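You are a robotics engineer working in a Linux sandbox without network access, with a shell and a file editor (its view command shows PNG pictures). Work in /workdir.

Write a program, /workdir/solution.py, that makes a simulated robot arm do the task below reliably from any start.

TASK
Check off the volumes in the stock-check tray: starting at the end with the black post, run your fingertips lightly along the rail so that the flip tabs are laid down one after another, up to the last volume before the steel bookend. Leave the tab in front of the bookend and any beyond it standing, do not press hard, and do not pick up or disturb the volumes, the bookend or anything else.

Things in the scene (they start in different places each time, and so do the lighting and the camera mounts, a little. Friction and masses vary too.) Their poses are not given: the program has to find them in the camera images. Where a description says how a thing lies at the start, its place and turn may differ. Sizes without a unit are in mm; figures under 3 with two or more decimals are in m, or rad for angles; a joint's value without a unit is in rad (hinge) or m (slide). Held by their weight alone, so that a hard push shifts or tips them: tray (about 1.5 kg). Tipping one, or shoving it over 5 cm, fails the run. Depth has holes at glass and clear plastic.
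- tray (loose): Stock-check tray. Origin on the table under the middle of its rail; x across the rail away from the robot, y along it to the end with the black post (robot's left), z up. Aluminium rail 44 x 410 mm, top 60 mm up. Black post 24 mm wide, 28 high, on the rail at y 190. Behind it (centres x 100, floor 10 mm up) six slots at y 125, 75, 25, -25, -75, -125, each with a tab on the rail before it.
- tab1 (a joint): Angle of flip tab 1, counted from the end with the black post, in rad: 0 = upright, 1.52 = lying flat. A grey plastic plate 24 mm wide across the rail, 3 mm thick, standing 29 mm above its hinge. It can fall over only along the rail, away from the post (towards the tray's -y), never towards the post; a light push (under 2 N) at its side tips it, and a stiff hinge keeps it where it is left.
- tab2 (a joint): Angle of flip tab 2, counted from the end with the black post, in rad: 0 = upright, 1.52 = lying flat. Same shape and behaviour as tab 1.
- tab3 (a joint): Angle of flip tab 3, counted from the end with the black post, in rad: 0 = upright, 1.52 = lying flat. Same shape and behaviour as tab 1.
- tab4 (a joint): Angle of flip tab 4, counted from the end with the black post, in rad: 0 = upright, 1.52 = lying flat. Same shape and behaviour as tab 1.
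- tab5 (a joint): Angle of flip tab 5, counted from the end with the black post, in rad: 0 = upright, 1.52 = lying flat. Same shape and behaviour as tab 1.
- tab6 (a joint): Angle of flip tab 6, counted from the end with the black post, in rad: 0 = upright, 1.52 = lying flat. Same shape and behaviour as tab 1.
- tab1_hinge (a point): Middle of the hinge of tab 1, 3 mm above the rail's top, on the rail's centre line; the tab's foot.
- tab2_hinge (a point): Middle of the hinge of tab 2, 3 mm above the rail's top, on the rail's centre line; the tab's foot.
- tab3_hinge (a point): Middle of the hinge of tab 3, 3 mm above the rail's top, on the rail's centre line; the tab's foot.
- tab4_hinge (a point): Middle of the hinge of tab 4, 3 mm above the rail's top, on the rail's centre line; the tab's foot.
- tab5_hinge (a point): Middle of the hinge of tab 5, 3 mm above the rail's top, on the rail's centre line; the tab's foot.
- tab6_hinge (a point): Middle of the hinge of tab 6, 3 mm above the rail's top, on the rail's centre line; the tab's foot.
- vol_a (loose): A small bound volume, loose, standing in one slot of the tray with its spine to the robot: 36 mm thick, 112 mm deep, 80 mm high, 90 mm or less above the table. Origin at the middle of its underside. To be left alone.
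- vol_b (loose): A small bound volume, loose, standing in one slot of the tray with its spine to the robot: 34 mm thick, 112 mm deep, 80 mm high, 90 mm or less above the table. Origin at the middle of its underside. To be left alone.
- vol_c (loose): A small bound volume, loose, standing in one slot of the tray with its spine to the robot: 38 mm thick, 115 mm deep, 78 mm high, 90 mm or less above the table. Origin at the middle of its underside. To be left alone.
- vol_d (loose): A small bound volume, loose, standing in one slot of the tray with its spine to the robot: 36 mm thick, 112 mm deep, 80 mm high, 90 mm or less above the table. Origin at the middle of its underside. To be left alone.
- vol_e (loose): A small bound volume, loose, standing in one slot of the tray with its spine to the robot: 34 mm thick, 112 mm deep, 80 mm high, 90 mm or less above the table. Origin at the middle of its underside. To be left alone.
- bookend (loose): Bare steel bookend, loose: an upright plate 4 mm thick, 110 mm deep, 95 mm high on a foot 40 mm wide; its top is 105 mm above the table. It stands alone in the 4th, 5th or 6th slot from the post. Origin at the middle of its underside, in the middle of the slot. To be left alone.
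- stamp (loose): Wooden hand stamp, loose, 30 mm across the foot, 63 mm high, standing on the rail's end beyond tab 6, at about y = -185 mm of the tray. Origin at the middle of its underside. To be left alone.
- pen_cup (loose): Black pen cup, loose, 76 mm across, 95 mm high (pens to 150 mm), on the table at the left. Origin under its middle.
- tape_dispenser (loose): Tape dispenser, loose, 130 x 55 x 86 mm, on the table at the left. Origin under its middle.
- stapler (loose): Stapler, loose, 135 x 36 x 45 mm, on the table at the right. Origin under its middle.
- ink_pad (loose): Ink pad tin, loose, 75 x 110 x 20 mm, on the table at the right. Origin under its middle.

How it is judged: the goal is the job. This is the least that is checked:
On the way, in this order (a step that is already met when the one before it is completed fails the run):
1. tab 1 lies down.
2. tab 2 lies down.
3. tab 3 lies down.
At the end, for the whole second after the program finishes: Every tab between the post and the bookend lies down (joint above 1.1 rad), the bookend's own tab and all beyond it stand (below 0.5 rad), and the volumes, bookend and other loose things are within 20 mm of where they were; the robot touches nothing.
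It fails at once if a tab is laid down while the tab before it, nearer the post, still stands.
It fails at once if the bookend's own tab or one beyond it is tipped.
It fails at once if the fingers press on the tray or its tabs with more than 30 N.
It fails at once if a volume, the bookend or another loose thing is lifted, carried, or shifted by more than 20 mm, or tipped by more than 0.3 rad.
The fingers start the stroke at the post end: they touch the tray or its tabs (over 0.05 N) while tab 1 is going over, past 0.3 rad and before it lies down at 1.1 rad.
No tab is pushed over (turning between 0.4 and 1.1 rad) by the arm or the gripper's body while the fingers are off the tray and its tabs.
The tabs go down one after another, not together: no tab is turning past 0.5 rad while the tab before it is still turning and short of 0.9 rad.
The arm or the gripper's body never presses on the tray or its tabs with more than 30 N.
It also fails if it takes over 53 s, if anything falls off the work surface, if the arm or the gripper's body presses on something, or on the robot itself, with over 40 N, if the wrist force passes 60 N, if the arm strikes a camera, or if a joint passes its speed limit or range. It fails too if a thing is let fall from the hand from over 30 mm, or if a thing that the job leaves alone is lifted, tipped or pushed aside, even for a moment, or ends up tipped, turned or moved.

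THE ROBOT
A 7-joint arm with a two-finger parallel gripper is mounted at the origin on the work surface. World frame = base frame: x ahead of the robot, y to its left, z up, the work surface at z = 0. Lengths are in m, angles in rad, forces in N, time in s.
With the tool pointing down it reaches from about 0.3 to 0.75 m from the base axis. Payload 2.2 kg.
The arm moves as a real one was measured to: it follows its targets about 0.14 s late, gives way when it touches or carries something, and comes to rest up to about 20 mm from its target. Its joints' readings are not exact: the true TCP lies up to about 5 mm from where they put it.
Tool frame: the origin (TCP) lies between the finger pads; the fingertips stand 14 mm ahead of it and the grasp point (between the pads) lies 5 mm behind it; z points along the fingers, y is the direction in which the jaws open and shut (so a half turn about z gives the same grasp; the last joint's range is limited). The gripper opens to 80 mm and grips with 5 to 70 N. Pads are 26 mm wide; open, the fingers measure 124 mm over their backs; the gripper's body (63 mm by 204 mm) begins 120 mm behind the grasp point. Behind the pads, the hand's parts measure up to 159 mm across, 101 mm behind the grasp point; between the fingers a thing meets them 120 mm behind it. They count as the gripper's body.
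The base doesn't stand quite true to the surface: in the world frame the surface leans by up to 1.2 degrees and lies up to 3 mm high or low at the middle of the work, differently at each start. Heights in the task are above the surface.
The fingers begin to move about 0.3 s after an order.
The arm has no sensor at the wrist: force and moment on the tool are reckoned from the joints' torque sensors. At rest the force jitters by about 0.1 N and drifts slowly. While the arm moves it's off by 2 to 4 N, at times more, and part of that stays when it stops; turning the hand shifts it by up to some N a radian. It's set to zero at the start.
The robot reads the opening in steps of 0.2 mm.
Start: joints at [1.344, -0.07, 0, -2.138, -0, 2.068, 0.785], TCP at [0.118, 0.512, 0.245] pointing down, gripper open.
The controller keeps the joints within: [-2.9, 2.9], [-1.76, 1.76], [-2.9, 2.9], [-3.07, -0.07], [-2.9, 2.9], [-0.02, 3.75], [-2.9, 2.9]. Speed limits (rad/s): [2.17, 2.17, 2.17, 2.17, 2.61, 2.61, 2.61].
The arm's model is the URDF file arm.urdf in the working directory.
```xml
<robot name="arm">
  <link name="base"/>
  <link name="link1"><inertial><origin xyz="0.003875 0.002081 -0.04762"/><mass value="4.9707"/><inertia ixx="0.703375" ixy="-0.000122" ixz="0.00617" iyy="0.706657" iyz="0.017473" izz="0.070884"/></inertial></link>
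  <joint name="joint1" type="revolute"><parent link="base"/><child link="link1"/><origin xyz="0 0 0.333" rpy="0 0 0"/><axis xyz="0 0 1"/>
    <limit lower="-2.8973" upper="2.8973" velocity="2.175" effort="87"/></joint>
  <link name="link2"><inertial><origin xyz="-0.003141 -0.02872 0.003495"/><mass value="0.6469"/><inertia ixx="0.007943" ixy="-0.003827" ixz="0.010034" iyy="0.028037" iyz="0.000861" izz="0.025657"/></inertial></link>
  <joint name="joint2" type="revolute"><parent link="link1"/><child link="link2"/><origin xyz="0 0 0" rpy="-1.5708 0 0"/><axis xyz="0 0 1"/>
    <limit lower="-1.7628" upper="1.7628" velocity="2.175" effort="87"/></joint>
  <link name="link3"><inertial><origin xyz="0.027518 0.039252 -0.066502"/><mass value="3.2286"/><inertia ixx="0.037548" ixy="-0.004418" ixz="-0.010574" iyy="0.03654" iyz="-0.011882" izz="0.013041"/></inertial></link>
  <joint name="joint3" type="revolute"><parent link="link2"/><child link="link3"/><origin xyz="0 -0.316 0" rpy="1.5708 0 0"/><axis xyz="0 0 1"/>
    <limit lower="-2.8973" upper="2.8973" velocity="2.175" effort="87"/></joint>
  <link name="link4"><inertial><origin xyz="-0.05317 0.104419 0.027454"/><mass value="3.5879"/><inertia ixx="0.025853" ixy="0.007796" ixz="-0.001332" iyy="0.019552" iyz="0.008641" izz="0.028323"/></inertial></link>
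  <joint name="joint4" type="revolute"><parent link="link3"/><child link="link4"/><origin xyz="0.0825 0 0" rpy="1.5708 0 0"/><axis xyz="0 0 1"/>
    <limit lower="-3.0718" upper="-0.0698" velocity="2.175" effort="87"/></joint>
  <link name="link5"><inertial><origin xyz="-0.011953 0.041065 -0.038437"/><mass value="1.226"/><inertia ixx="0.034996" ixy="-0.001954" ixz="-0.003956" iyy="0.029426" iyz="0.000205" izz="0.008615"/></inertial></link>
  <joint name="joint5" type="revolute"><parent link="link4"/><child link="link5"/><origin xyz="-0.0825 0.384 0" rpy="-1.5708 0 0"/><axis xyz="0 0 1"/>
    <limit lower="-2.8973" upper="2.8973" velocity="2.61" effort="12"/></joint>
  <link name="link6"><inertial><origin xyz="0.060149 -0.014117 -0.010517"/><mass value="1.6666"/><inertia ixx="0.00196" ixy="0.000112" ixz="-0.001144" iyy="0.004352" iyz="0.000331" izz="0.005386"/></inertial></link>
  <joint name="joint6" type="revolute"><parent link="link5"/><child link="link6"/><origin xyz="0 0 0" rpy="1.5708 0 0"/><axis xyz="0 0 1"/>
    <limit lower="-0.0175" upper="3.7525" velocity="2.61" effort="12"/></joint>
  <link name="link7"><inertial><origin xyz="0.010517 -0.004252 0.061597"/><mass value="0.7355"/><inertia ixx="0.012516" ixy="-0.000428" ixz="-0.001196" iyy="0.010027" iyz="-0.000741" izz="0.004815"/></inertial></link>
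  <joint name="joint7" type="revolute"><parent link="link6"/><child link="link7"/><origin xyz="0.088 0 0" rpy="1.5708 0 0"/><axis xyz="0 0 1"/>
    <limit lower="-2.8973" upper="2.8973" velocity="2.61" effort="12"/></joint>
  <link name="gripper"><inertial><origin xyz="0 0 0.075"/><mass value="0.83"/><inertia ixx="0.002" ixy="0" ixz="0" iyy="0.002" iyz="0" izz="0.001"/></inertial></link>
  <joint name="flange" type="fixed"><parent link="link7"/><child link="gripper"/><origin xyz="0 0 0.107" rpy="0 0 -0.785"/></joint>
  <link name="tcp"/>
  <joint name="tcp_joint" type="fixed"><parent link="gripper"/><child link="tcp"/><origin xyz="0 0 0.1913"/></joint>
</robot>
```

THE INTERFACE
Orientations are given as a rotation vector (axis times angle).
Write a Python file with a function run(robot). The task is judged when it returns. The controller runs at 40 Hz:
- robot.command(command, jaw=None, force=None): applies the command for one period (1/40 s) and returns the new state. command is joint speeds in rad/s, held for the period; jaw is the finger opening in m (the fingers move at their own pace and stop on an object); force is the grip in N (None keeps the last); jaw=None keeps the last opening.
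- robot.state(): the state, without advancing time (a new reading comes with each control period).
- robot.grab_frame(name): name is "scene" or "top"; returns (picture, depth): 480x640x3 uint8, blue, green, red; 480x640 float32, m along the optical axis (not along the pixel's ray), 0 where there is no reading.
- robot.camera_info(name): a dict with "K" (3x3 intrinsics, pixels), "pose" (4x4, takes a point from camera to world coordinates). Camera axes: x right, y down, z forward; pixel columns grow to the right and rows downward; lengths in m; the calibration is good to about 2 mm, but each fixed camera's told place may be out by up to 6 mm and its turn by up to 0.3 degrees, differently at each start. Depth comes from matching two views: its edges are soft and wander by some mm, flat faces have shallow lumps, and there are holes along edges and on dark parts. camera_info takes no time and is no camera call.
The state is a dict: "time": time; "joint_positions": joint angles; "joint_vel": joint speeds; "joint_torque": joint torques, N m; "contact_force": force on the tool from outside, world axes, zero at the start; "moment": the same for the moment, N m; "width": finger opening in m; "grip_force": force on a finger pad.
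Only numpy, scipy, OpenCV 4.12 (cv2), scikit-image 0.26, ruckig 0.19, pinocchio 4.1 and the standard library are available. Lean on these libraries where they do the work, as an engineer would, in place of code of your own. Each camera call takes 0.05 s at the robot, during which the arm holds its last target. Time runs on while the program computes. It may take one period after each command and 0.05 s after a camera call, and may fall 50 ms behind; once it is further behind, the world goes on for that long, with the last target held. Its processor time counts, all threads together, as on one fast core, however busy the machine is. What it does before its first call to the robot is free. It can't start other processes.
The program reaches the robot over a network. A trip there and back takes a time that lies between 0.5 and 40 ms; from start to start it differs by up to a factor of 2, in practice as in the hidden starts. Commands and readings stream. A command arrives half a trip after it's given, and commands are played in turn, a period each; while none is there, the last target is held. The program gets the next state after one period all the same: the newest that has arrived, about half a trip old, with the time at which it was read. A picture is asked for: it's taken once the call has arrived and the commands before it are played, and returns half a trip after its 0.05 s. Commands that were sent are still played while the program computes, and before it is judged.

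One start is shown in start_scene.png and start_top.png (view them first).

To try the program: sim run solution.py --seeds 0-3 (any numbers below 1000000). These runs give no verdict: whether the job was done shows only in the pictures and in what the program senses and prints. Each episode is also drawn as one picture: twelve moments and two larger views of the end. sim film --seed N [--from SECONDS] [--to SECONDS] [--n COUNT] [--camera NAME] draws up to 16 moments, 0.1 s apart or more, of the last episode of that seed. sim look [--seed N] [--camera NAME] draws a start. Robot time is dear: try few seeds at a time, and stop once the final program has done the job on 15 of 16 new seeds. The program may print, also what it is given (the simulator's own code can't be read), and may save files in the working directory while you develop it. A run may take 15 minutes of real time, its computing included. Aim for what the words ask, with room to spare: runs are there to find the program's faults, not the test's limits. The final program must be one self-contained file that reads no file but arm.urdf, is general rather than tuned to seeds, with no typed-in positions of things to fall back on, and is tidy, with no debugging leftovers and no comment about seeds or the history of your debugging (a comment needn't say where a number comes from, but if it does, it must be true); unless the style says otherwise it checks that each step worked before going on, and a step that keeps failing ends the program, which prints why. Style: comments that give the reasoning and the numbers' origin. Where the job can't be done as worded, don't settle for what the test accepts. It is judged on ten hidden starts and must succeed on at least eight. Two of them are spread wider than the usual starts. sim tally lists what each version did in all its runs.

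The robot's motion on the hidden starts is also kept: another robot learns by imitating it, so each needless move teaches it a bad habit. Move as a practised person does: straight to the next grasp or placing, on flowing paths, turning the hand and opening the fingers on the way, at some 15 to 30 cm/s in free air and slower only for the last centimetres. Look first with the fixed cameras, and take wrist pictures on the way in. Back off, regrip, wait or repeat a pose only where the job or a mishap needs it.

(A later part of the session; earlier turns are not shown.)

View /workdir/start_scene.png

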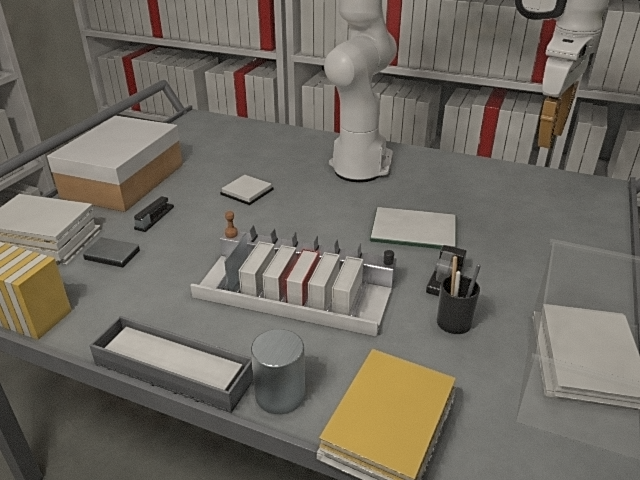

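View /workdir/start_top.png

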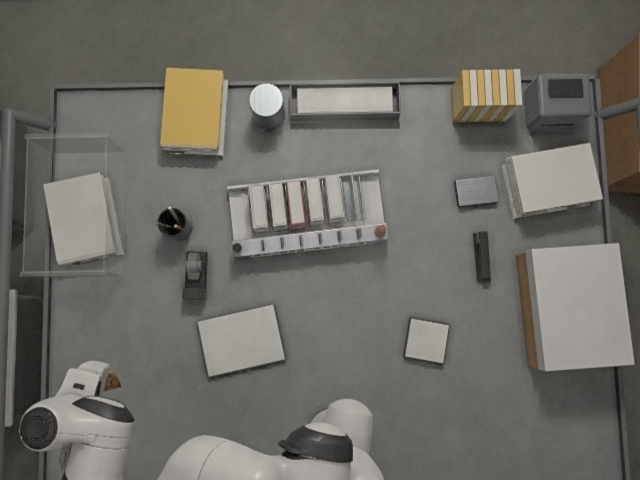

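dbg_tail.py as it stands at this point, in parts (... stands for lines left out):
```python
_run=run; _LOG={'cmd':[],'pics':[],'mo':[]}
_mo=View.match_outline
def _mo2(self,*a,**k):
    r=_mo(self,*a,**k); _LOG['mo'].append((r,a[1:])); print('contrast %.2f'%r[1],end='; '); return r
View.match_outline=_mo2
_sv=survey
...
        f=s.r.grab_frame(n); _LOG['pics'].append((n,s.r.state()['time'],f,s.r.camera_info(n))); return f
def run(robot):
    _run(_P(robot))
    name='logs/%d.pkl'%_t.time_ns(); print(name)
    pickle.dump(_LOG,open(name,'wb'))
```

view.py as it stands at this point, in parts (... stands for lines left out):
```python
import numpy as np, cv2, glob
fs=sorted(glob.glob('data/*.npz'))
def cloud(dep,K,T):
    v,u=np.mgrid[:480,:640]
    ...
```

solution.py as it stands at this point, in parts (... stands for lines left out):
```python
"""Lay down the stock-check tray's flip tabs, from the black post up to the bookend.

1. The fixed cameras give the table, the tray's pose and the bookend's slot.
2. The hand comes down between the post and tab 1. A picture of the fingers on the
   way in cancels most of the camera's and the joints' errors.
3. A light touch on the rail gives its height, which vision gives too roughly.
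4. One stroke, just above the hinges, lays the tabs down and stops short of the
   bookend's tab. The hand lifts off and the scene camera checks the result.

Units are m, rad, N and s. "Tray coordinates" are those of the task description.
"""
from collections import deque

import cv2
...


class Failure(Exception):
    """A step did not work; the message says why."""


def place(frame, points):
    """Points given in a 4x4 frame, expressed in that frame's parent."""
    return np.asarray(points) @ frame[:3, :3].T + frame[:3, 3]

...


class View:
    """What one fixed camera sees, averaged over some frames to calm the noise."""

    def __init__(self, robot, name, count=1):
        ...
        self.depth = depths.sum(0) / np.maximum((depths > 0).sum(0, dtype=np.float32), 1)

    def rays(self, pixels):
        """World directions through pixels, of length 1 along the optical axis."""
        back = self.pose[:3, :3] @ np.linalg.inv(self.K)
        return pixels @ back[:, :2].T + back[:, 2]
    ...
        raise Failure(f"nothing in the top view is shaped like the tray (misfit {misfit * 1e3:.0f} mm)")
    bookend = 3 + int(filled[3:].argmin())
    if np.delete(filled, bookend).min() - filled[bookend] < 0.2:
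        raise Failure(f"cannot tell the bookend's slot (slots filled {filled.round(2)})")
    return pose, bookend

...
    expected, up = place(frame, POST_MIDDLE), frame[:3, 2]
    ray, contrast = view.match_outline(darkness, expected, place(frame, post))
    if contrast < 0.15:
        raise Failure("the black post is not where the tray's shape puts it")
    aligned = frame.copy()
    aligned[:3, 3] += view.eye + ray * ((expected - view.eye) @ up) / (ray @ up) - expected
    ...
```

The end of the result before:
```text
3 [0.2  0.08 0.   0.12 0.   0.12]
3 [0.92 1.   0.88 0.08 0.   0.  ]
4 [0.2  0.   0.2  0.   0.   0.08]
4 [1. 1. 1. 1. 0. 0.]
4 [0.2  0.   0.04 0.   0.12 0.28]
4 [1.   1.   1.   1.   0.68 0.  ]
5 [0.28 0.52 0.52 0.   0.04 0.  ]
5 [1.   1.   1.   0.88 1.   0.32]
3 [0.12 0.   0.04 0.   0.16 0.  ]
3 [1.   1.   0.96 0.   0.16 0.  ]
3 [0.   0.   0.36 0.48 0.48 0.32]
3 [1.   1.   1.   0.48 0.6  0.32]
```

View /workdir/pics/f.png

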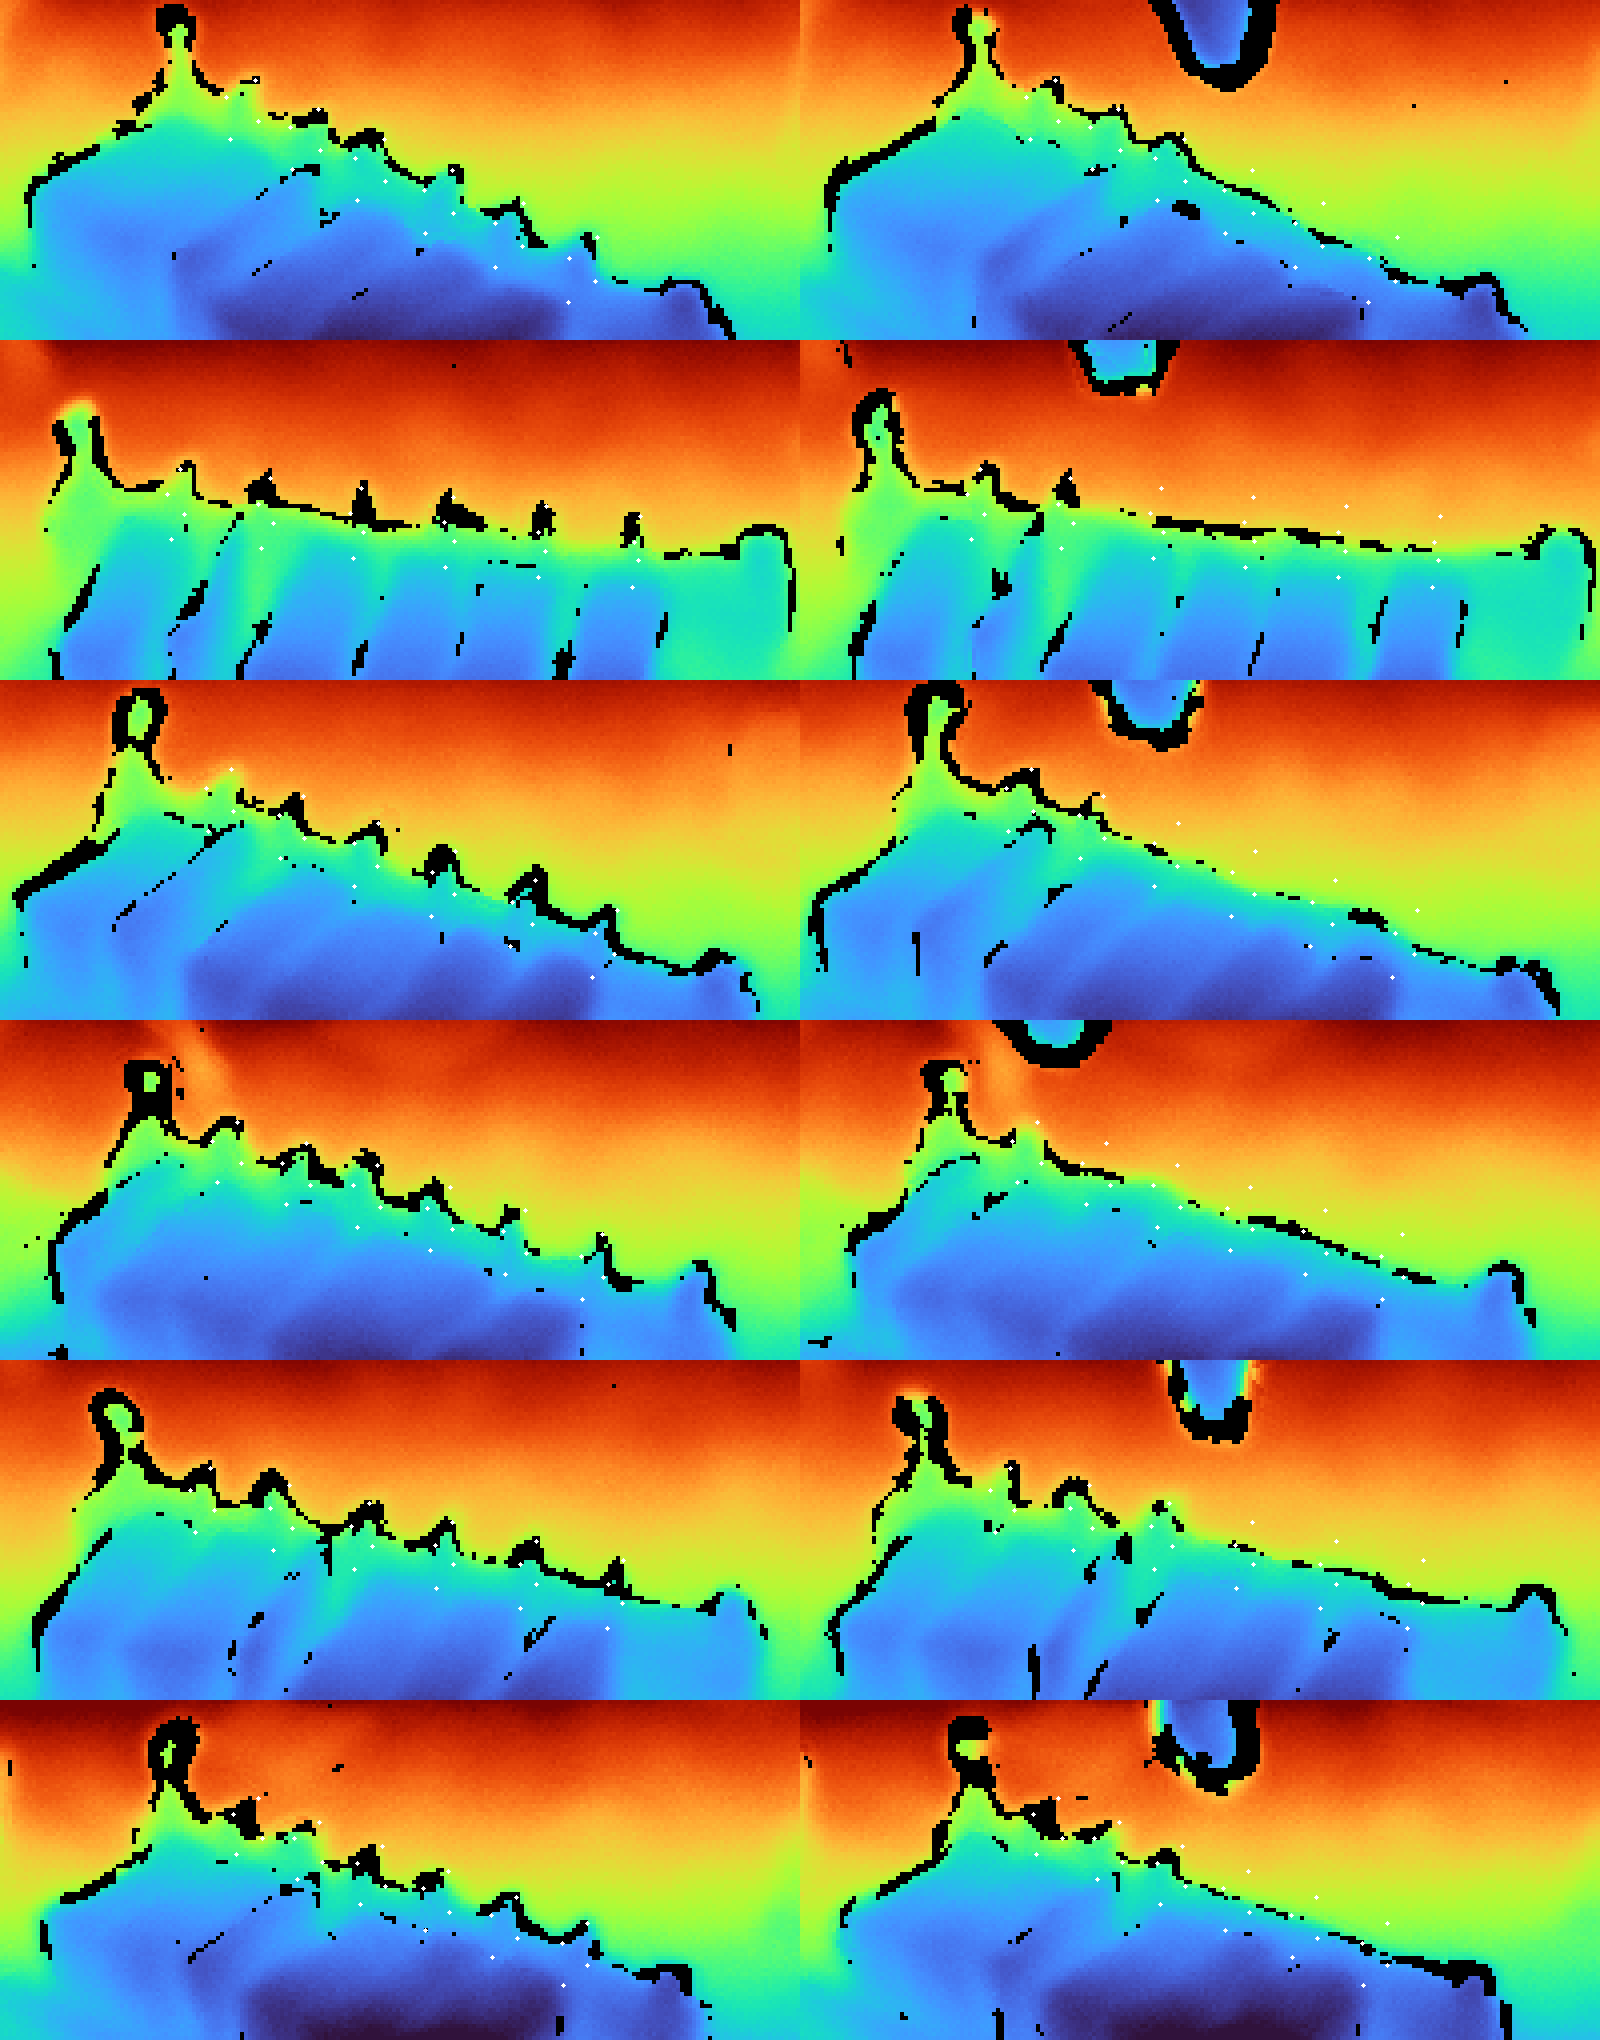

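```bash
cd /workdir; cat > solution.py <<'E'
"""Lay down the stock-check tray's flip tabs, from the black post up to the bookend.

1. The fixed cameras give the table, the tray's pose and the bookend's slot.
2. The hand comes down between the post and tab 1. A picture of the fingers on the
   way in cancels most of the camera's and the joints' errors.
3. A light touch on the rail gives its height, which vision gives too roughly.
4. One stroke, just above the hinges, lays the tabs down and stops short of the
   bookend's tab. The hand lifts off and the scene camera checks the result.

Units are m, rad, N and s. Tray coordinates are those of the task description;
slots and tabs are indexed from 0 at the post.
"""
from collections import deque

import cv2
import numpy as np
import pinocchio as pin
import ruckig
from scipy.optimize import least_squares
from scipy.special import expit

# The tray, from the task description.
RAIL_TOP, RAIL_HALF_WIDTH, RAIL_HALF_LENGTH = 0.060, 0.022, 0.205
POST_Y, POST_RADIUS, POST_HEIGHT = 0.190, 0.012, 0.028
POST_MIDDLE = np.array([0.0, POST_Y, RAIL_TOP + POST_HEIGHT / 2])
SLOT_X, SLOT_FLOOR = 0.100, 0.010
SLOT_Y = 0.125 - 0.050 * np.arange(6)  # also where the tabs are hinged
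VOLUME_TOP, VOLUME_HALF_WIDTH, VOLUME_HALF_DEPTH = 0.090, 0.018, 0.056
TAB_TOP, TAB_HALF_WIDTH = RAIL_TOP + 0.003 + 0.029, 0.012

# The robot, from its description.
PERIOD = 1 / 40
LAG_STEPS = 7  # the arm follows 0.14 s late, and a network trip adds up to 0.04 s
TIP_AHEAD = 0.014  # fingertips ahead of the TCP
FINGER_HALF_WIDTH = 0.013

# The hand points down with its jaws across the rail. The wedge-shaped fingers then
# lead with a vertical face, so nothing overhangs towards the tab that must stand.
HAND_IN_TRAY = np.array([[0.0, 1, 0], [1, 0, 0], [0, 0, -1]])
# Tips 10 mm apart cannot straddle a 24 mm tab, and one of them still meets it when
# the hand is 17 mm off the centre line.
JAW = 0.010
# Midway between post and tab 1, which leaves 12 mm on either side of the fingers.
ENTRY_Y = (POST_Y - POST_RADIUS + SLOT_Y[0]) / 2
# Tip height for the picture of the fingers: 28 mm above the tabs, clear of the
# volumes in the scene view, and early enough to steer before entering the gap.
HOVER = RAIL_TOP + 0.060
# Tip height for the stroke. A hinge or a flat tab stands about 6 mm above the rail;
# tips at 9 mm clear them and push a tab to acos((9 - 3 - 1.5) / 29) = 1.4 rad.
SKIM = RAIL_TOP + 0.009
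# How far the fingers' leading face runs past the last hinge: the whole 29 mm tab,
# less some mm that the arm overshoots. The next tab is then still 21 mm away.
RUN_OUT = 0.027

FREE_SPEED = 0.28
STROKE_SPEED = 0.06  # a tab every 0.8 s, so each is down well before the next is met
TOUCH_SPEED = 0.02  # meets the rail with 4 to 7 N in trial runs
TOUCH_FORCE = 3.5  # the reading's noise is about 1 N during the descent
JAM_FORCE = 12.0  # a tab takes 2 to 3 N in trial runs; the task's limit is 30 N
# Vision misses the rail's height by some mm; post and tabs stand 28 mm or more above it.
TOUCH_TOLERANCE = 0.014
ATTEMPTS = 3

SEARCH_AREA = np.array([[0.20, 0.90], [-0.50, 0.50]])  # x and y ranges: the table ahead
CELL = 0.005  # height map cell, about two pixels of the top camera


class Failure(Exception):
    """A step did not work; the message says why."""


def place(frame, points):
    """Points given in a 4x4 frame, expressed in that frame's parent."""
    return np.asarray(points) @ frame[:3, :3].T + frame[:3, 3]


def shifted(frame, offset):
    moved = frame.copy()
    moved[:3, 3] += offset
    return moved


def unit(vector):
    return vector / np.linalg.norm(vector)


def smooth(share):
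    """Ease from 0 to 1 as share goes from 0 to 1."""
    share = np.clip(share, 0, 1)
    return share * share * (3 - 2 * share)


# ---------------------------------------------------------------- seeing

class View:
    """What one fixed camera sees, averaged over some frames to calm the noise."""

    def __init__(self, robot, name, count=1):
        info = robot.camera_info(name)
        self.K, self.pose = np.asarray(info["K"]), np.asarray(info["pose"])
        self.eye = self.pose[:3, 3]
        pictures, depths = map(np.array, zip(*(robot.grab_frame(name) for _ in range(count))))
        self.picture = pictures.mean(0, dtype=np.float32)
        self.depth = depths.sum(0) / np.maximum((depths > 0).sum(0, dtype=np.float32), 1)

    def rays(self, pixels):
        """World directions through pixels, of length 1 along the optical axis."""
        back = self.pose[:3, :3] @ np.linalg.inv(self.K)
        return pixels @ back[:, :2].T + back[:, 2]

    def project(self, points):
        seen = (points - self.eye) @ self.pose[:3, :3] @ self.K.T
        return seen[..., :2] / seen[..., 2:]

    def cloud(self, stride):
        """World points inside the search area, from every stride-th row and column."""
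        v, u = stride * np.array(np.nonzero(self.depth[::stride, ::stride]))
        points = self.eye + self.rays(np.c_[u, v]) * self.depth[v, u, None]
        inside = (points[:, :2] > SEARCH_AREA[:, 0]) & (points[:, :2] < SEARCH_AREA[:, 1])
        return points[inside.all(1)]

    def match_outline(self, feature, anchor, solid, whole):
        """Find a convex solid in the picture, near where it is expected.

        Slides the solid's silhouette until feature(picture) is highest inside it
        compared with a 2 pixel rim. The solid may be the end of a larger whole, which
        is kept out of the rim. Returns the unit ray to the anchor and that contrast.
        """
        # In pixels of about 2 mm: reach covers the two cameras' errors added up.
        zoom, half, reach = 3, 22, 14
        centre = self.project(anchor)

        def silhouette(points):
            corners = np.round((self.project(points) - centre + half) * zoom).astype(np.int32)
            blank = np.zeros((2 * half * zoom + 1,) * 2, np.uint8)
            return cv2.fillConvexPoly(blank, cv2.convexHull(corners), 1)

        inside = silhouette(solid)
        disc = cv2.getStructuringElement(cv2.MORPH_ELLIPSE, (4 * zoom + 1,) * 2)
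        rim = cv2.dilate(inside, disc) > (inside | silhouette(whole))
        kernel = np.float32(inside / inside.sum() - rim / rim.sum())
        to_picture = np.c_[np.eye(2) / zoom, centre - half - reach]
        patch = cv2.warpAffine(self.picture, to_picture, (2 * (half + reach) * zoom + 1,) * 2,
                               flags=cv2.INTER_LINEAR | cv2.WARP_INVERSE_MAP,
                               borderMode=cv2.BORDER_REPLICATE)
        scores = cv2.matchTemplate(feature(patch), kernel, cv2.TM_CCORR)
        _, contrast, _, best = cv2.minMaxLoc(scores)
        return unit(self.rays(centre + np.array(best) / zoom - reach)), contrast


def darkness(patch):
    """On a log scale, so lighting cancels; capped, so glints on the rail don't count."""
    value = patch.max(2)
    return -np.log(np.clip(value, 10, np.median(value)))


def orangeness(patch):
    """1 on the orange fingers, lit or shaded, and 0 on the grey around them."""
    blue, red = patch[..., 0], patch[..., 2]
    share = (red - blue) / (red + blue + 1)
    return np.clip((share - np.median(share)) / 0.2, 0, 1)


def fit_table(view):
    """The table as z = a x + b y + c; a narrowing band sheds the things lying on it."""
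    points = view.cloud(3)
    points = points[np.abs(points[:, 2]) < 0.04]
    basis, z = np.c_[points[:, :2], np.ones(len(points))], points[:, 2]
    plane = np.array([0, 0, np.median(z)])
    for band in (0.020, 0.012, 0.008, 0.007, 0.007, 0.007):
        on = np.abs(z - basis @ plane) < band
        plane = np.linalg.lstsq(basis[on], z[on], rcond=None)[0]
    return plane


def to_tray(xy, pose):
    """Tray x and y of world xy, for a tray at pose (x, y, yaw)."""
    c, s = np.cos(pose[2]), np.sin(pose[2])
    return np.moveaxis((xy - pose[:2]) @ np.array([[c, -s], [s, c]]), -1, 0)


def over_tray(x, y):
    """The tray's footprint, with a strip of table that shows the rail's edges."""
    return ((x > -RAIL_HALF_WIDTH - 0.03) & (x < SLOT_X + VOLUME_HALF_DEPTH + 0.02)
            & (np.abs(y) < RAIL_HALF_LENGTH + 0.03))


def tray_heights(x, y, filled):
    """Height of rail and volumes, soft-edged like the depth; filled is 0..1 per slot."""
    def within(offset, half):
        return expit((half - np.abs(offset)) / 0.004)

    length = within(y, RAIL_HALF_LENGTH)
    volumes = within(y[..., None] - SLOT_Y, VOLUME_HALF_WIDTH) @ filled
    slots = SLOT_FLOOR * length + (VOLUME_TOP - SLOT_FLOOR) * volumes
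    rail = RAIL_TOP * within(x, RAIL_HALF_WIDTH) * length
    return rail + within(x - SLOT_X, VOLUME_HALF_DEPTH) * slots


def tray_templates():
    """(yaw, footprint, height map) of the tray at every turn that faces the robot."""
    axis = np.arange(-60, 61) * CELL
    xy = np.stack(np.meshgrid(axis, axis, indexing="ij"), -1)
    filled = np.array([3, 3, 3, 2, 2, 2]) / 3  # one of the last three has no volume
    templates = []
    for yaw in np.radians(np.arange(-60, 61, 5)):
        x, y = to_tray(xy, np.array([0, 0, yaw]))
        mask = over_tray(x, y)
        templates.append((yaw, np.float32(mask), np.float32(mask * tray_heights(x, y, filled))))
    return templates


def search_tray(xy, heights, templates):
    """Rough pose: the template and place with the least squared height difference."""
    shape = np.round(np.diff(SEARCH_AREA)[:, 0] / CELL).astype(int)
    rows_columns = ((xy - SEARCH_AREA[:, 0]) / CELL).astype(int).T
    cells = np.ravel_multi_index(rows_columns, shape, mode="clip")
    counts = np.maximum(np.bincount(cells, minlength=shape.prod()), 1)
    grid = np.float32(np.bincount(cells, heights, shape.prod()) / counts).reshape(shape)

    def correlate(image, kernel):
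        return cv2.filter2D(image, -1, kernel, borderType=cv2.BORDER_CONSTANT)

    candidates = []
    for yaw, mask, model in templates:
        misfit = correlate(grid ** 2, mask) - 2 * correlate(grid, model) + np.sum(model ** 2)
        cell = np.unravel_index(misfit.argmin(), shape)
        x, y = SEARCH_AREA[:, 0] + np.add(cell, 0.5) * CELL
        candidates.append((misfit[cell] / mask.sum(), x, y, yaw))
    return np.array(min(candidates)[1:])


def fit_tray(view, table, templates):
    """The tray's pose (x, y, yaw) and the bookend's slot, from the top view's depth."""
    points = view.cloud(1)
    xy = points[:, :2]
    # Capped at the tray's tallest item, so that tall clutter cannot dominate the fit.
    heights = np.minimum(points[:, 2] - xy @ table[:2] - table[2], 0.12)
    pose = search_tray(xy, heights, templates)

    near = np.flatnonzero(over_tray(*to_tray(xy, pose)))[::3]
    xy, heights = xy[near], heights[near]
    fit = least_squares(lambda a: tray_heights(*to_tray(xy, a[:3]), a[3:]) - heights,
                        np.r_[pose, np.full(6, 0.8)], loss="soft_l1", f_scale=0.01,
                        x_scale="jac", ftol=1e-4, max_nfev=15)
    pose, filled = fit.x[:3], fit.x[3:]
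    misfit = np.sqrt(np.mean(fit.fun ** 2))
    if misfit > 0.020:  # a true fit leaves about 12 mm: tabs, walls and depth noise
        raise Failure(f"nothing in the top view is shaped like the tray (misfit {misfit:.3f} m)")
    # The 4 mm plate hardly shows from above: its slot reads 0.2 to 0.5, a volume's about 1.
    bookend = 3 + int(filled[3:].argmin())
    if np.delete(filled, bookend).min() - filled[bookend] < 0.2:
        raise Failure(f"cannot tell the bookend's slot (slots filled {filled.round(2)})")
    return pose, bookend


def tray_frame(pose, table):
    """4x4 frame of a tray that stands at pose on the leaning table."""
    z = unit(np.r_[-table[:2], 1.0])
    y = unit(np.cross(z, [np.cos(pose[2]), np.sin(pose[2]), 0]))
    frame = np.eye(4)
    frame[:3] = np.c_[np.cross(y, z), y, z, np.r_[pose[:2], pose[:2] @ table[:2] + table[2]]]
    return frame


def align_on_post(view, frame):
    """Slide the frame over the table onto the post, which is sharper than any depth edge."""
    post = place(frame, [POST_MIDDLE + [POST_RADIUS * np.cos(a), POST_RADIUS * np.sin(a), z]
                         for a in np.linspace(0, 2 * np.pi, 24, endpoint=False)
                         for z in (-POST_HEIGHT / 2, POST_HEIGHT / 2)])
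    expected, up = place(frame, POST_MIDDLE), frame[:3, 2]
    ray, contrast = view.match_outline(darkness, expected, post, post)
    if contrast < 0.15:  # the post gave 0.3 or more in trial pictures
        raise Failure("the black post is not where the tray's shape puts it")
    found = view.eye + ray * ((expected - view.eye) @ up) / (ray @ up)
    return shifted(frame, found - expected)


def survey(robot, templates):
    """The tray's frame, the same as the scene camera alone has it, and the bookend's slot."""
    for _ in range(ATTEMPTS):
        top, scene = View(robot, "top", 2), View(robot, "scene", 2)
        top_table, scene_table = fit_table(top), fit_table(scene)
        try:
            pose, bookend = fit_tray(top, top_table, templates)
            by_top = align_on_post(top, tray_frame(pose, top_table))
            by_scene = align_on_post(scene, tray_frame(pose, scene_table))
        except Failure as failure:
            reason = failure
            continue
        # The two cameras' mounting errors are independent, so their mean beats either.
        tray = tray_frame(pose, (top_table + scene_table) / 2)
        post = (place(by_top, POST_MIDDLE) + place(by_scene, POST_MIDDLE)) / 2
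        return shifted(tray, post - place(tray, POST_MIDDLE)), by_scene, bookend
    raise reason


def sight_fingers(robot, arm, tray, by_scene):
    """The tray's frame, corrected to where the joint readings will find it.

    The camera's error is the same for the fingers as for the post beside them, so
    comparing the two removes it, and the joints' error too. That holds across the
    line of sight only, which includes the direction that matters: along the rail.
    """
    before = arm.tip()
    view = View(robot, "scene")
    arm.state = robot.state()
    tip = shifted(arm.tip_frame(), (before - arm.tip()) / 2)  # the arm moves meanwhile

    def wedge(length):
        # As read off a picture: a finger is 2 mm thick at the tip and gains 1 mm in 2.
        return place(tip, [[sx * FINGER_HALF_WIDTH, sy * (JAW / 2 + 0.002 + back / 2), -back]
                           for sx in (-1, 1) for sy in (-1, 1) for back in (0, length)])

    expected = tip[:3, 3]
    ray, contrast = view.match_outline(orangeness, expected, wedge(0.02), wedge(0.05))
    if contrast < 0.35:  # the fingers gave 0.6 or more in trial pictures
        print("Fingers not recognised; relying on the two cameras' calibration.")
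        return tray
    error = view.eye + ray * np.linalg.norm(expected - view.eye) - expected
    shift = place(by_scene, POST_MIDDLE) - error - place(tray, POST_MIDDLE)
    return shifted(tray, shift - ray * (shift @ ray))


def tabs_down(robot, by_scene):
    """Per tab, whether the scene camera now sees past the place of its upright top.

    The table lies some 150 mm further along those rays. An upright tab gives a near
    reading or a hole; edges wander from frame to frame, so three frames vote.
    """
    spots = place(by_scene, [[[x, y, z] for x in np.linspace(-TAB_HALF_WIDTH, 0, 5)
                              for z in TAB_TOP - np.linspace(0, 0.006, 4)] for y in SLOT_Y])
    clear = []
    for _ in range(3):
        view = View(robot, "scene")
        u, v = np.moveaxis(np.round(view.project(spots)).astype(int), -1, 0)
        clear.append(view.depth[v, u] > (spots - view.eye) @ view.pose[:3, 2] + 0.08)
    return np.mean(clear, axis=(0, 2)) > 0.75


# ---------------------------------------------------------------- moving

def load_model():
    """The arm's model, with a frame added midway between the fingertips."""
    model = pin.buildModelFromUrdf("arm.urdf")
    tcp = model.frames[model.getFrameId("tcp")]
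    ahead = pin.SE3(np.eye(3), np.array([0, 0, TIP_AHEAD]))
    model.addFrame(pin.Frame("tip", tcp.parentJoint, tcp.placement * ahead, pin.OP_FRAME))
    return model


class Arm:
    """Leads the fingertips along a path, one control period per step.

    Friction leaves the arm several mm off its target, more than the stroke allows, so
    a PI loop trims the target. It compares the tip with the goal of LAG_STEPS ago and
    so leaves the arm's normal lag alone.
    """
    P_GAIN, I_GAIN = 0.8, 3.0  # low enough not to ring with the 0.18 s lag
    MAX_TRIM = 0.020  # the arm's stated resting error; also bounds the push if blocked

    def __init__(self, robot, model):
        self.robot, self.model, self.data = robot, model, model.createData()
        self.tip_id = model.getFrameId("tip")
        self.state = robot.state()
        self.planned = self.target = np.array(self.state["joint_positions"])
        start = self.tip_frame()
        self.goal, self.turn = start[:3, 3], start[:3, :3]
        self.past_goals = deque([self.goal] * LAG_STEPS, maxlen=LAG_STEPS)
        self.trim = np.zeros(3)
        self.forces = deque([self.state["contact_force"]], maxlen=2)

    def tip_frame(self, joints=None):
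        joints = self.state["joint_positions"] if joints is None else joints
        pin.framesForwardKinematics(self.model, self.data, np.asarray(joints))
        return self.data.oMf[self.tip_id].homogeneous.copy()

    def tip(self):
        return self.tip_frame()[:3, 3]

    def force(self):
        return np.mean(self.forces, axis=0)

    def step(self, goal, turn=None):
        """Send the tip to goal; the hand keeps its orientation unless turn is given."""
        self.goal, self.turn = goal, self.turn if turn is None else turn
        for _ in range(2):  # damped Newton steps; the goal moves only some mm per period
            now = self.tip_frame(self.planned)
            jacobian = pin.computeFrameJacobian(self.model, self.data, self.planned,
                                                self.tip_id, pin.LOCAL_WORLD_ALIGNED)
            inverse = jacobian.T @ np.linalg.inv(jacobian @ jacobian.T + 1e-4 * np.eye(6))
            twist = np.r_[goal - now[:3, 3], pin.log3(self.turn @ now[:3, :3].T)]
            self.planned = self.planned + inverse @ twist

        error = self.past_goals[0] - self.tip()
        self.past_goals.append(goal)
        self.trim = np.clip(self.trim + self.I_GAIN * PERIOD * error, -self.MAX_TRIM, self.MAX_TRIM)
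        target = self.planned + inverse[:, :3] @ (self.trim + self.P_GAIN * error)

        # Keep well inside the joints' ranges and speed limits.
        target = np.clip(target, self.model.lowerPositionLimit + 0.05,
                         self.model.upperPositionLimit - 0.05)
        speeds = (target - self.target) / PERIOD
        speeds /= max(1.0, np.max(np.abs(speeds) / (0.7 * self.model.velocityLimit)))
        self.state = self.robot.command(speeds, jaw=JAW)
        self.target = self.target + speeds * PERIOD
        self.forces.append(self.state["contact_force"])


def travel(length, speed, end_speed=0.0):
    """Distance covered at each period of a gentle, jerk-limited move from rest."""
    request, profile = ruckig.InputParameter(1), ruckig.Trajectory(1)
    request.current_position, request.target_position = [0.0], [length]
    request.target_velocity = [end_speed]
    request.max_velocity, request.max_acceleration, request.max_jerk = [speed], [0.5], [3.0]
    ruckig.Ruckig(1).calculate(request, profile)
    times = np.linspace(0, profile.duration, int(np.ceil(profile.duration / PERIOD)) + 1)[1:]
    return [profile.at_time(t)[0][0] for t in times]


def approach(arm, tray):
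    """Swing in above the gap behind the post, turning the hand and closing the jaws.

    The Bezier curve keeps the start's height, above the 150 mm pens, until it is near
    the tray, and ends heading straight down without stopping.
    """
    start, first_turn = arm.goal, arm.turn
    end = place(tray, [0, ENTRY_Y, HOVER])
    above = np.r_[end[:2], max(start[2], end[2] + 0.05)]
    u = np.linspace(0, 1, 200)[:, None]
    curve = ((1 - u) ** 3 * start + 3 * u * (1 - u) ** 2 * (start + above) / 2
             + 3 * u ** 2 * (1 - u) * above + u ** 3 * end)
    arc = np.r_[0, np.cumsum(np.linalg.norm(np.diff(curve, axis=0), axis=1))]
    rotation = pin.log3(tray[:3, :3] @ HAND_IN_TRAY @ first_turn.T)
    for s in travel(arc[-1], FREE_SPEED, end_speed=0.04):
        point = np.array([np.interp(s, arc, axis) for axis in curve.T])
        arm.step(point, pin.exp3(rotation * smooth(s / (0.9 * arc[-1]))) @ first_turn)
    if np.linalg.norm(arm.tip() - end) > 0.04:  # the lag alone leaves 10 to 20 mm
        raise Failure("the hand did not arrive above the rail")


def feel_down(arm, tray):
    """Descend into the gap; the tip's height in the tray at first touch, or None."""
    to_local = np.linalg.inv(tray)
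    *side, z = place(to_local, arm.goal)
    entry, lifts = np.array([0, ENTRY_Y]), []
    while z > RAIL_TOP - TOUCH_TOLERANCE - 0.006:  # plus travel for the force to build
        # Three times as fast until the last 25 mm; any sideways offset goes in 0.3 s.
        z -= PERIOD * TOUCH_SPEED * np.interp(z - RAIL_TOP, [0.008, 0.025], [1, 3])
        xy = entry + (side - entry) * (1 - smooth(len(lifts) * PERIOD / 0.3))
        arm.step(place(tray, np.r_[xy, z]))
        # The reading has an offset while the arm moves, so the descent is its own zero.
        lifts.append(arm.force()[2])
        if len(lifts) > 10 and lifts[-1] - np.median(lifts[:-4]) > TOUCH_FORCE:
            return place(to_local, arm.tip())[2]
    return None


def touch_rail(robot, arm, tray, by_scene):
    """Put the fingertips on the rail behind the post; returns the tray's frame as felt."""
    for _ in range(ATTEMPTS):
        tray = sight_fingers(robot, arm, tray, by_scene)
        height = feel_down(arm, tray)
        if height is not None and abs(height - RAIL_TOP) < TOUCH_TOLERANCE:
            return shifted(tray, (height - RAIL_TOP) * tray[:3, 2])
        print("The fingertips did not land on the rail; backing off.")
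        lift_off(arm, tray)
    raise Failure("the fingertips keep missing the rail between the post and tab 1")


def stroke(arm, tray, bookend):
    """Ease up to skimming height and run along the rail over the tabs before the bookend."""
    to_local = np.linalg.inv(tray)
    # Friction changes sides as the tip turns upward. The trim grew by about 9 mm over
    # that in trial runs; giving most of it at once saves waiting for the integrator.
    arm.trim += 0.006 * tray[:3, 2]
    pressed = place(to_local, arm.goal)[2]
    for count in range(1, 60):
        arm.step(place(tray, [0, ENTRY_Y, pressed + (SKIM - pressed) * smooth(count / 6)]))
        if place(to_local, arm.tip())[2] > SKIM - 0.005:  # the rest comes before tab 1
            break
    else:
        raise Failure("the fingertips did not come up off the rail")

    end_y = SLOT_Y[bookend - 1] - RUN_OUT + FINGER_HALF_WIDTH
    length, free = ENTRY_Y - end_y, arm.force()
    # The end point is held, a second at most, until the lagging tip has all but got there.
    for s in travel(length, STROKE_SPEED) + [length] * 40:
        arm.step(place(tray, [0, ENTRY_Y - s, SKIM]))
        if np.linalg.norm(arm.force() - free) > JAM_FORCE:
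            lift_off(arm, tray)
            raise Failure("the fingers caught on something along the rail")
        if place(to_local, arm.tip())[1] < end_y + 0.004:
            return
    lift_off(arm, tray)
    raise Failure("the fingers did not reach the end of the stroke")


def lift_off(arm, tray):
    """Rise straight up from where the tip is, to clear the tabs and the camera's view."""
    start = place(np.linalg.inv(tray), arm.tip())
    for s in travel(max(HOVER - start[2], 0) + 0.02, FREE_SPEED):
        arm.step(place(tray, start + [0, 0, s]))
    for _ in range(LAG_STEPS):
        arm.step(arm.goal)


def run(robot):
    cv2.setNumThreads(1)  # processor time counts for all threads together
    model, templates = load_model(), tray_templates()  # free before the first robot call
    try:
        tray, by_scene, bookend = survey(robot, templates)
        arm = Arm(robot, model)
        approach(arm, tray)
        tray = touch_rail(robot, arm, tray, by_scene)
        stroke(arm, tray, bookend)
        lift_off(arm, tray)
        # No second stroke: a tab cannot be stood up again, nor laid down out of turn.
        down = np.flatnonzero(tabs_down(robot, by_scene)) + 1
        if down.tolist() != list(range(1, bookend + 1)):
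            raise Failure(f"tabs 1 to {bookend} should lie down, but the camera shows {down} down")
        print(f"Done: tabs 1 to {bookend} lie down; the bookend is in slot {bookend + 1}.")
    except Failure as failure:
        print("Stopped:", failure)
E
cat > dbg_tail.py <<'E'

import pickle, time as _t
_run=run; _LOG={'cmd':[],'pics':[],'mo':[]}
_mo=View.match_outline
def _mo2(self,*a,**k):
    r=_mo(self,*a,**k); _LOG['mo'].append((r,a[1:])); print('contrast %.2f'%r[1],end='; '); return r
View.match_outline=_mo2
_sv=survey
def survey(*a):
    r=_sv(*a); _LOG['tray']=_LOG['tray0']=r[0]; _LOG['by_scene']=r[1]; _LOG['bookend']=r[2]; return r
_tr=touch_rail
def touch_rail(*a):
    r=_tr(*a); _LOG['tray']=r; _LOG['touch_i']=len(_LOG['cmd']); return r
_fd=feel_down
def feel_down(*a):
    _LOG['fd_i']=len(_LOG['cmd']); r=_fd(*a); print('touch',r and round(r*1e3-60,1)); return r
_step=Arm.step
def _step2(self,*a,**k):
    _step(self,*a,**k); _LOG['cmd'].append((self.state,self.goal.copy(),self.tip_frame(),self.trim.copy(),self.target.copy()))
Arm.step=_step2
class _P:
    def __init__(s,r): s.r=r
    def __getattr__(s,n): return getattr(s.r,n)
    def grab_frame(s,n):
        f=s.r.grab_frame(n); _LOG['pics'].append((n,s.r.state()['time'],f,s.r.camera_info(n))); return f
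def run(robot):
    _run(_P(robot))
    name='logs/%d.pkl'%_t.time_ns(); print(name)
    pickle.dump(_LOG,open(name,'wb'))
E
cat > stress.py <<'E'
# offline: perception on the saved starts, also with the world turned/shifted and the picture dimmed
import glob,time
import solution as S
from solution import *
tpl=tray_templates()
class R:
    def __init__(s,d,W,g): s.d,s.W,s.g,s.i=d,W,g,0
    def camera_info(s,n): return {'K':s.d[n+'_K'],'pose':s.W@s.d[n+'_pose']}
    def grab_frame(s,n): s.i+=1; return (s.d[n+'_img'][s.i%3]*s.g).clip(0,255).astype(np.uint8),s.d[n+'_dep'][s.i%3]
for f in sorted(glob.glob('data/*.npz')):
    d=dict(np.load(f)); T,_,b=survey(R(d,np.eye(4),1),tpl); o=[]
    for a,dx,dy,g in ((25,.08,.1,.5),(-25,-.08,-.12,1.6),(-35,.1,0,.7),(35,-.05,.15,1)):
        W=np.eye(4); W[:3,:3]=pin.exp3(np.array([0,0,np.radians(a)])); W[:3,3]=T[:3,3]-W[:3,:3]@T[:3,3]+[dx,dy,0]
        T2,_,b2=survey(R(d,W,g),tpl); o.append((b2==b,round(1e3*np.linalg.norm(place(T2,[0,-.1,.06])-place(W@T,[0,-.1,.06])),1).item()))
    print(b+1,o)
E
python3 stress.py; cat solution.py dbg_tail.py > dbg.py; sim run dbg.py --seeds 10-13; python3 plot.py 2
```

View /workdir/pics/plot.png

```text
4 [(True, 0.2), (True, 0.3), (True, 0.1), (True, 0.1)]
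4 [(True, 0.2), (True, 0.3), (True, 0.3), (True, 0.2)]
5 [(True, 0.3), (True, 0.3), (True, 0.4), (True, 0.3)]
4 [(True, 0.2), (True, 0.2), (True, 0.2), (True, 0.3)]
5 [(True, 0.3), (True, 0.8), (True, 0.1), (True, 0.2)]
6 [(True, 0.4), (True, 0.6), (True, 0.3), (True, 0.4)]
6 [(True, 0.1), (True, 0.8), (True, 0.6), (True, 0.6)]
6 [(True, 1.0), (True, 0.7), (True, 0.4), (True, 0.4)]
seed 10: ran (12.16 s, 0.17 s of it while the program computed)
  peaks (forces smoothed over 0.04 s; joint_speed as a share of its limit): {'wrist_N': 6.05, 'joint_speed': 0.28}
  printed:
    contrast 0.35; contrast 0.47; contrast 0.57; touch 2.5
    Done: tabs 1 to 5 lie down; the bookend is in slot 6.
    logs/1799219983091271277.pkl
seed 11: ran (10.92 s, 0.17 s of it while the program computed)
  peaks (forces smoothed over 0.04 s; joint_speed as a share of its limit): {'wrist_N': 5.74, 'joint_speed': 0.25}
  printed:
    contrast 0.44; contrast 0.61; contrast 0.70; touch 5.5
    Stopped: tabs 1 to 4 should lie down, but the camera shows [2 3 4] down
    logs/1799219983546467203.pkl
seed 12: ran (10.17 s, 0.17 s of it while the program computed)
  peaks (forces smoothed over 0.04 s; joint_speed as a share of its limit): {'wrist_N': 5.48, 'joint_speed': 0.27}
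  printed:
    contrast 0.35; contrast 0.79; contrast 0.59; touch 3.3
    Done: tabs 1 to 3 lie down; the bookend is in slot 4.
    logs/1799219981316652758.pkl
seed 13: ran (10.65 s, 0.19 s of it while the program computed)
  peaks (forces smoothed over 0.04 s; joint_speed as a share of its limit): {'wrist_N': 6.55, 'joint_speed': 0.29}
  printed:
    contrast 0.38; contrast 0.71; contrast 0.75; touch 1.2
    Stopped: tabs 1 to 3 should lie down, but the camera shows [1 3] down
    logs/1799219981579119546.pkl
seed 10 drawn, picture: /workdir/pics/film_19_10.png
seed 11 drawn, picture: /workdir/pics/film_19_11.png
seed 12 drawn, picture: /workdir/pics/film_19_12.png
seed 13 drawn, picture: /workdir/pics/film_19_13.png
4 run
['logs/1799219983091271277.pkl', 'logs/1799219983546467203.pkl']
```

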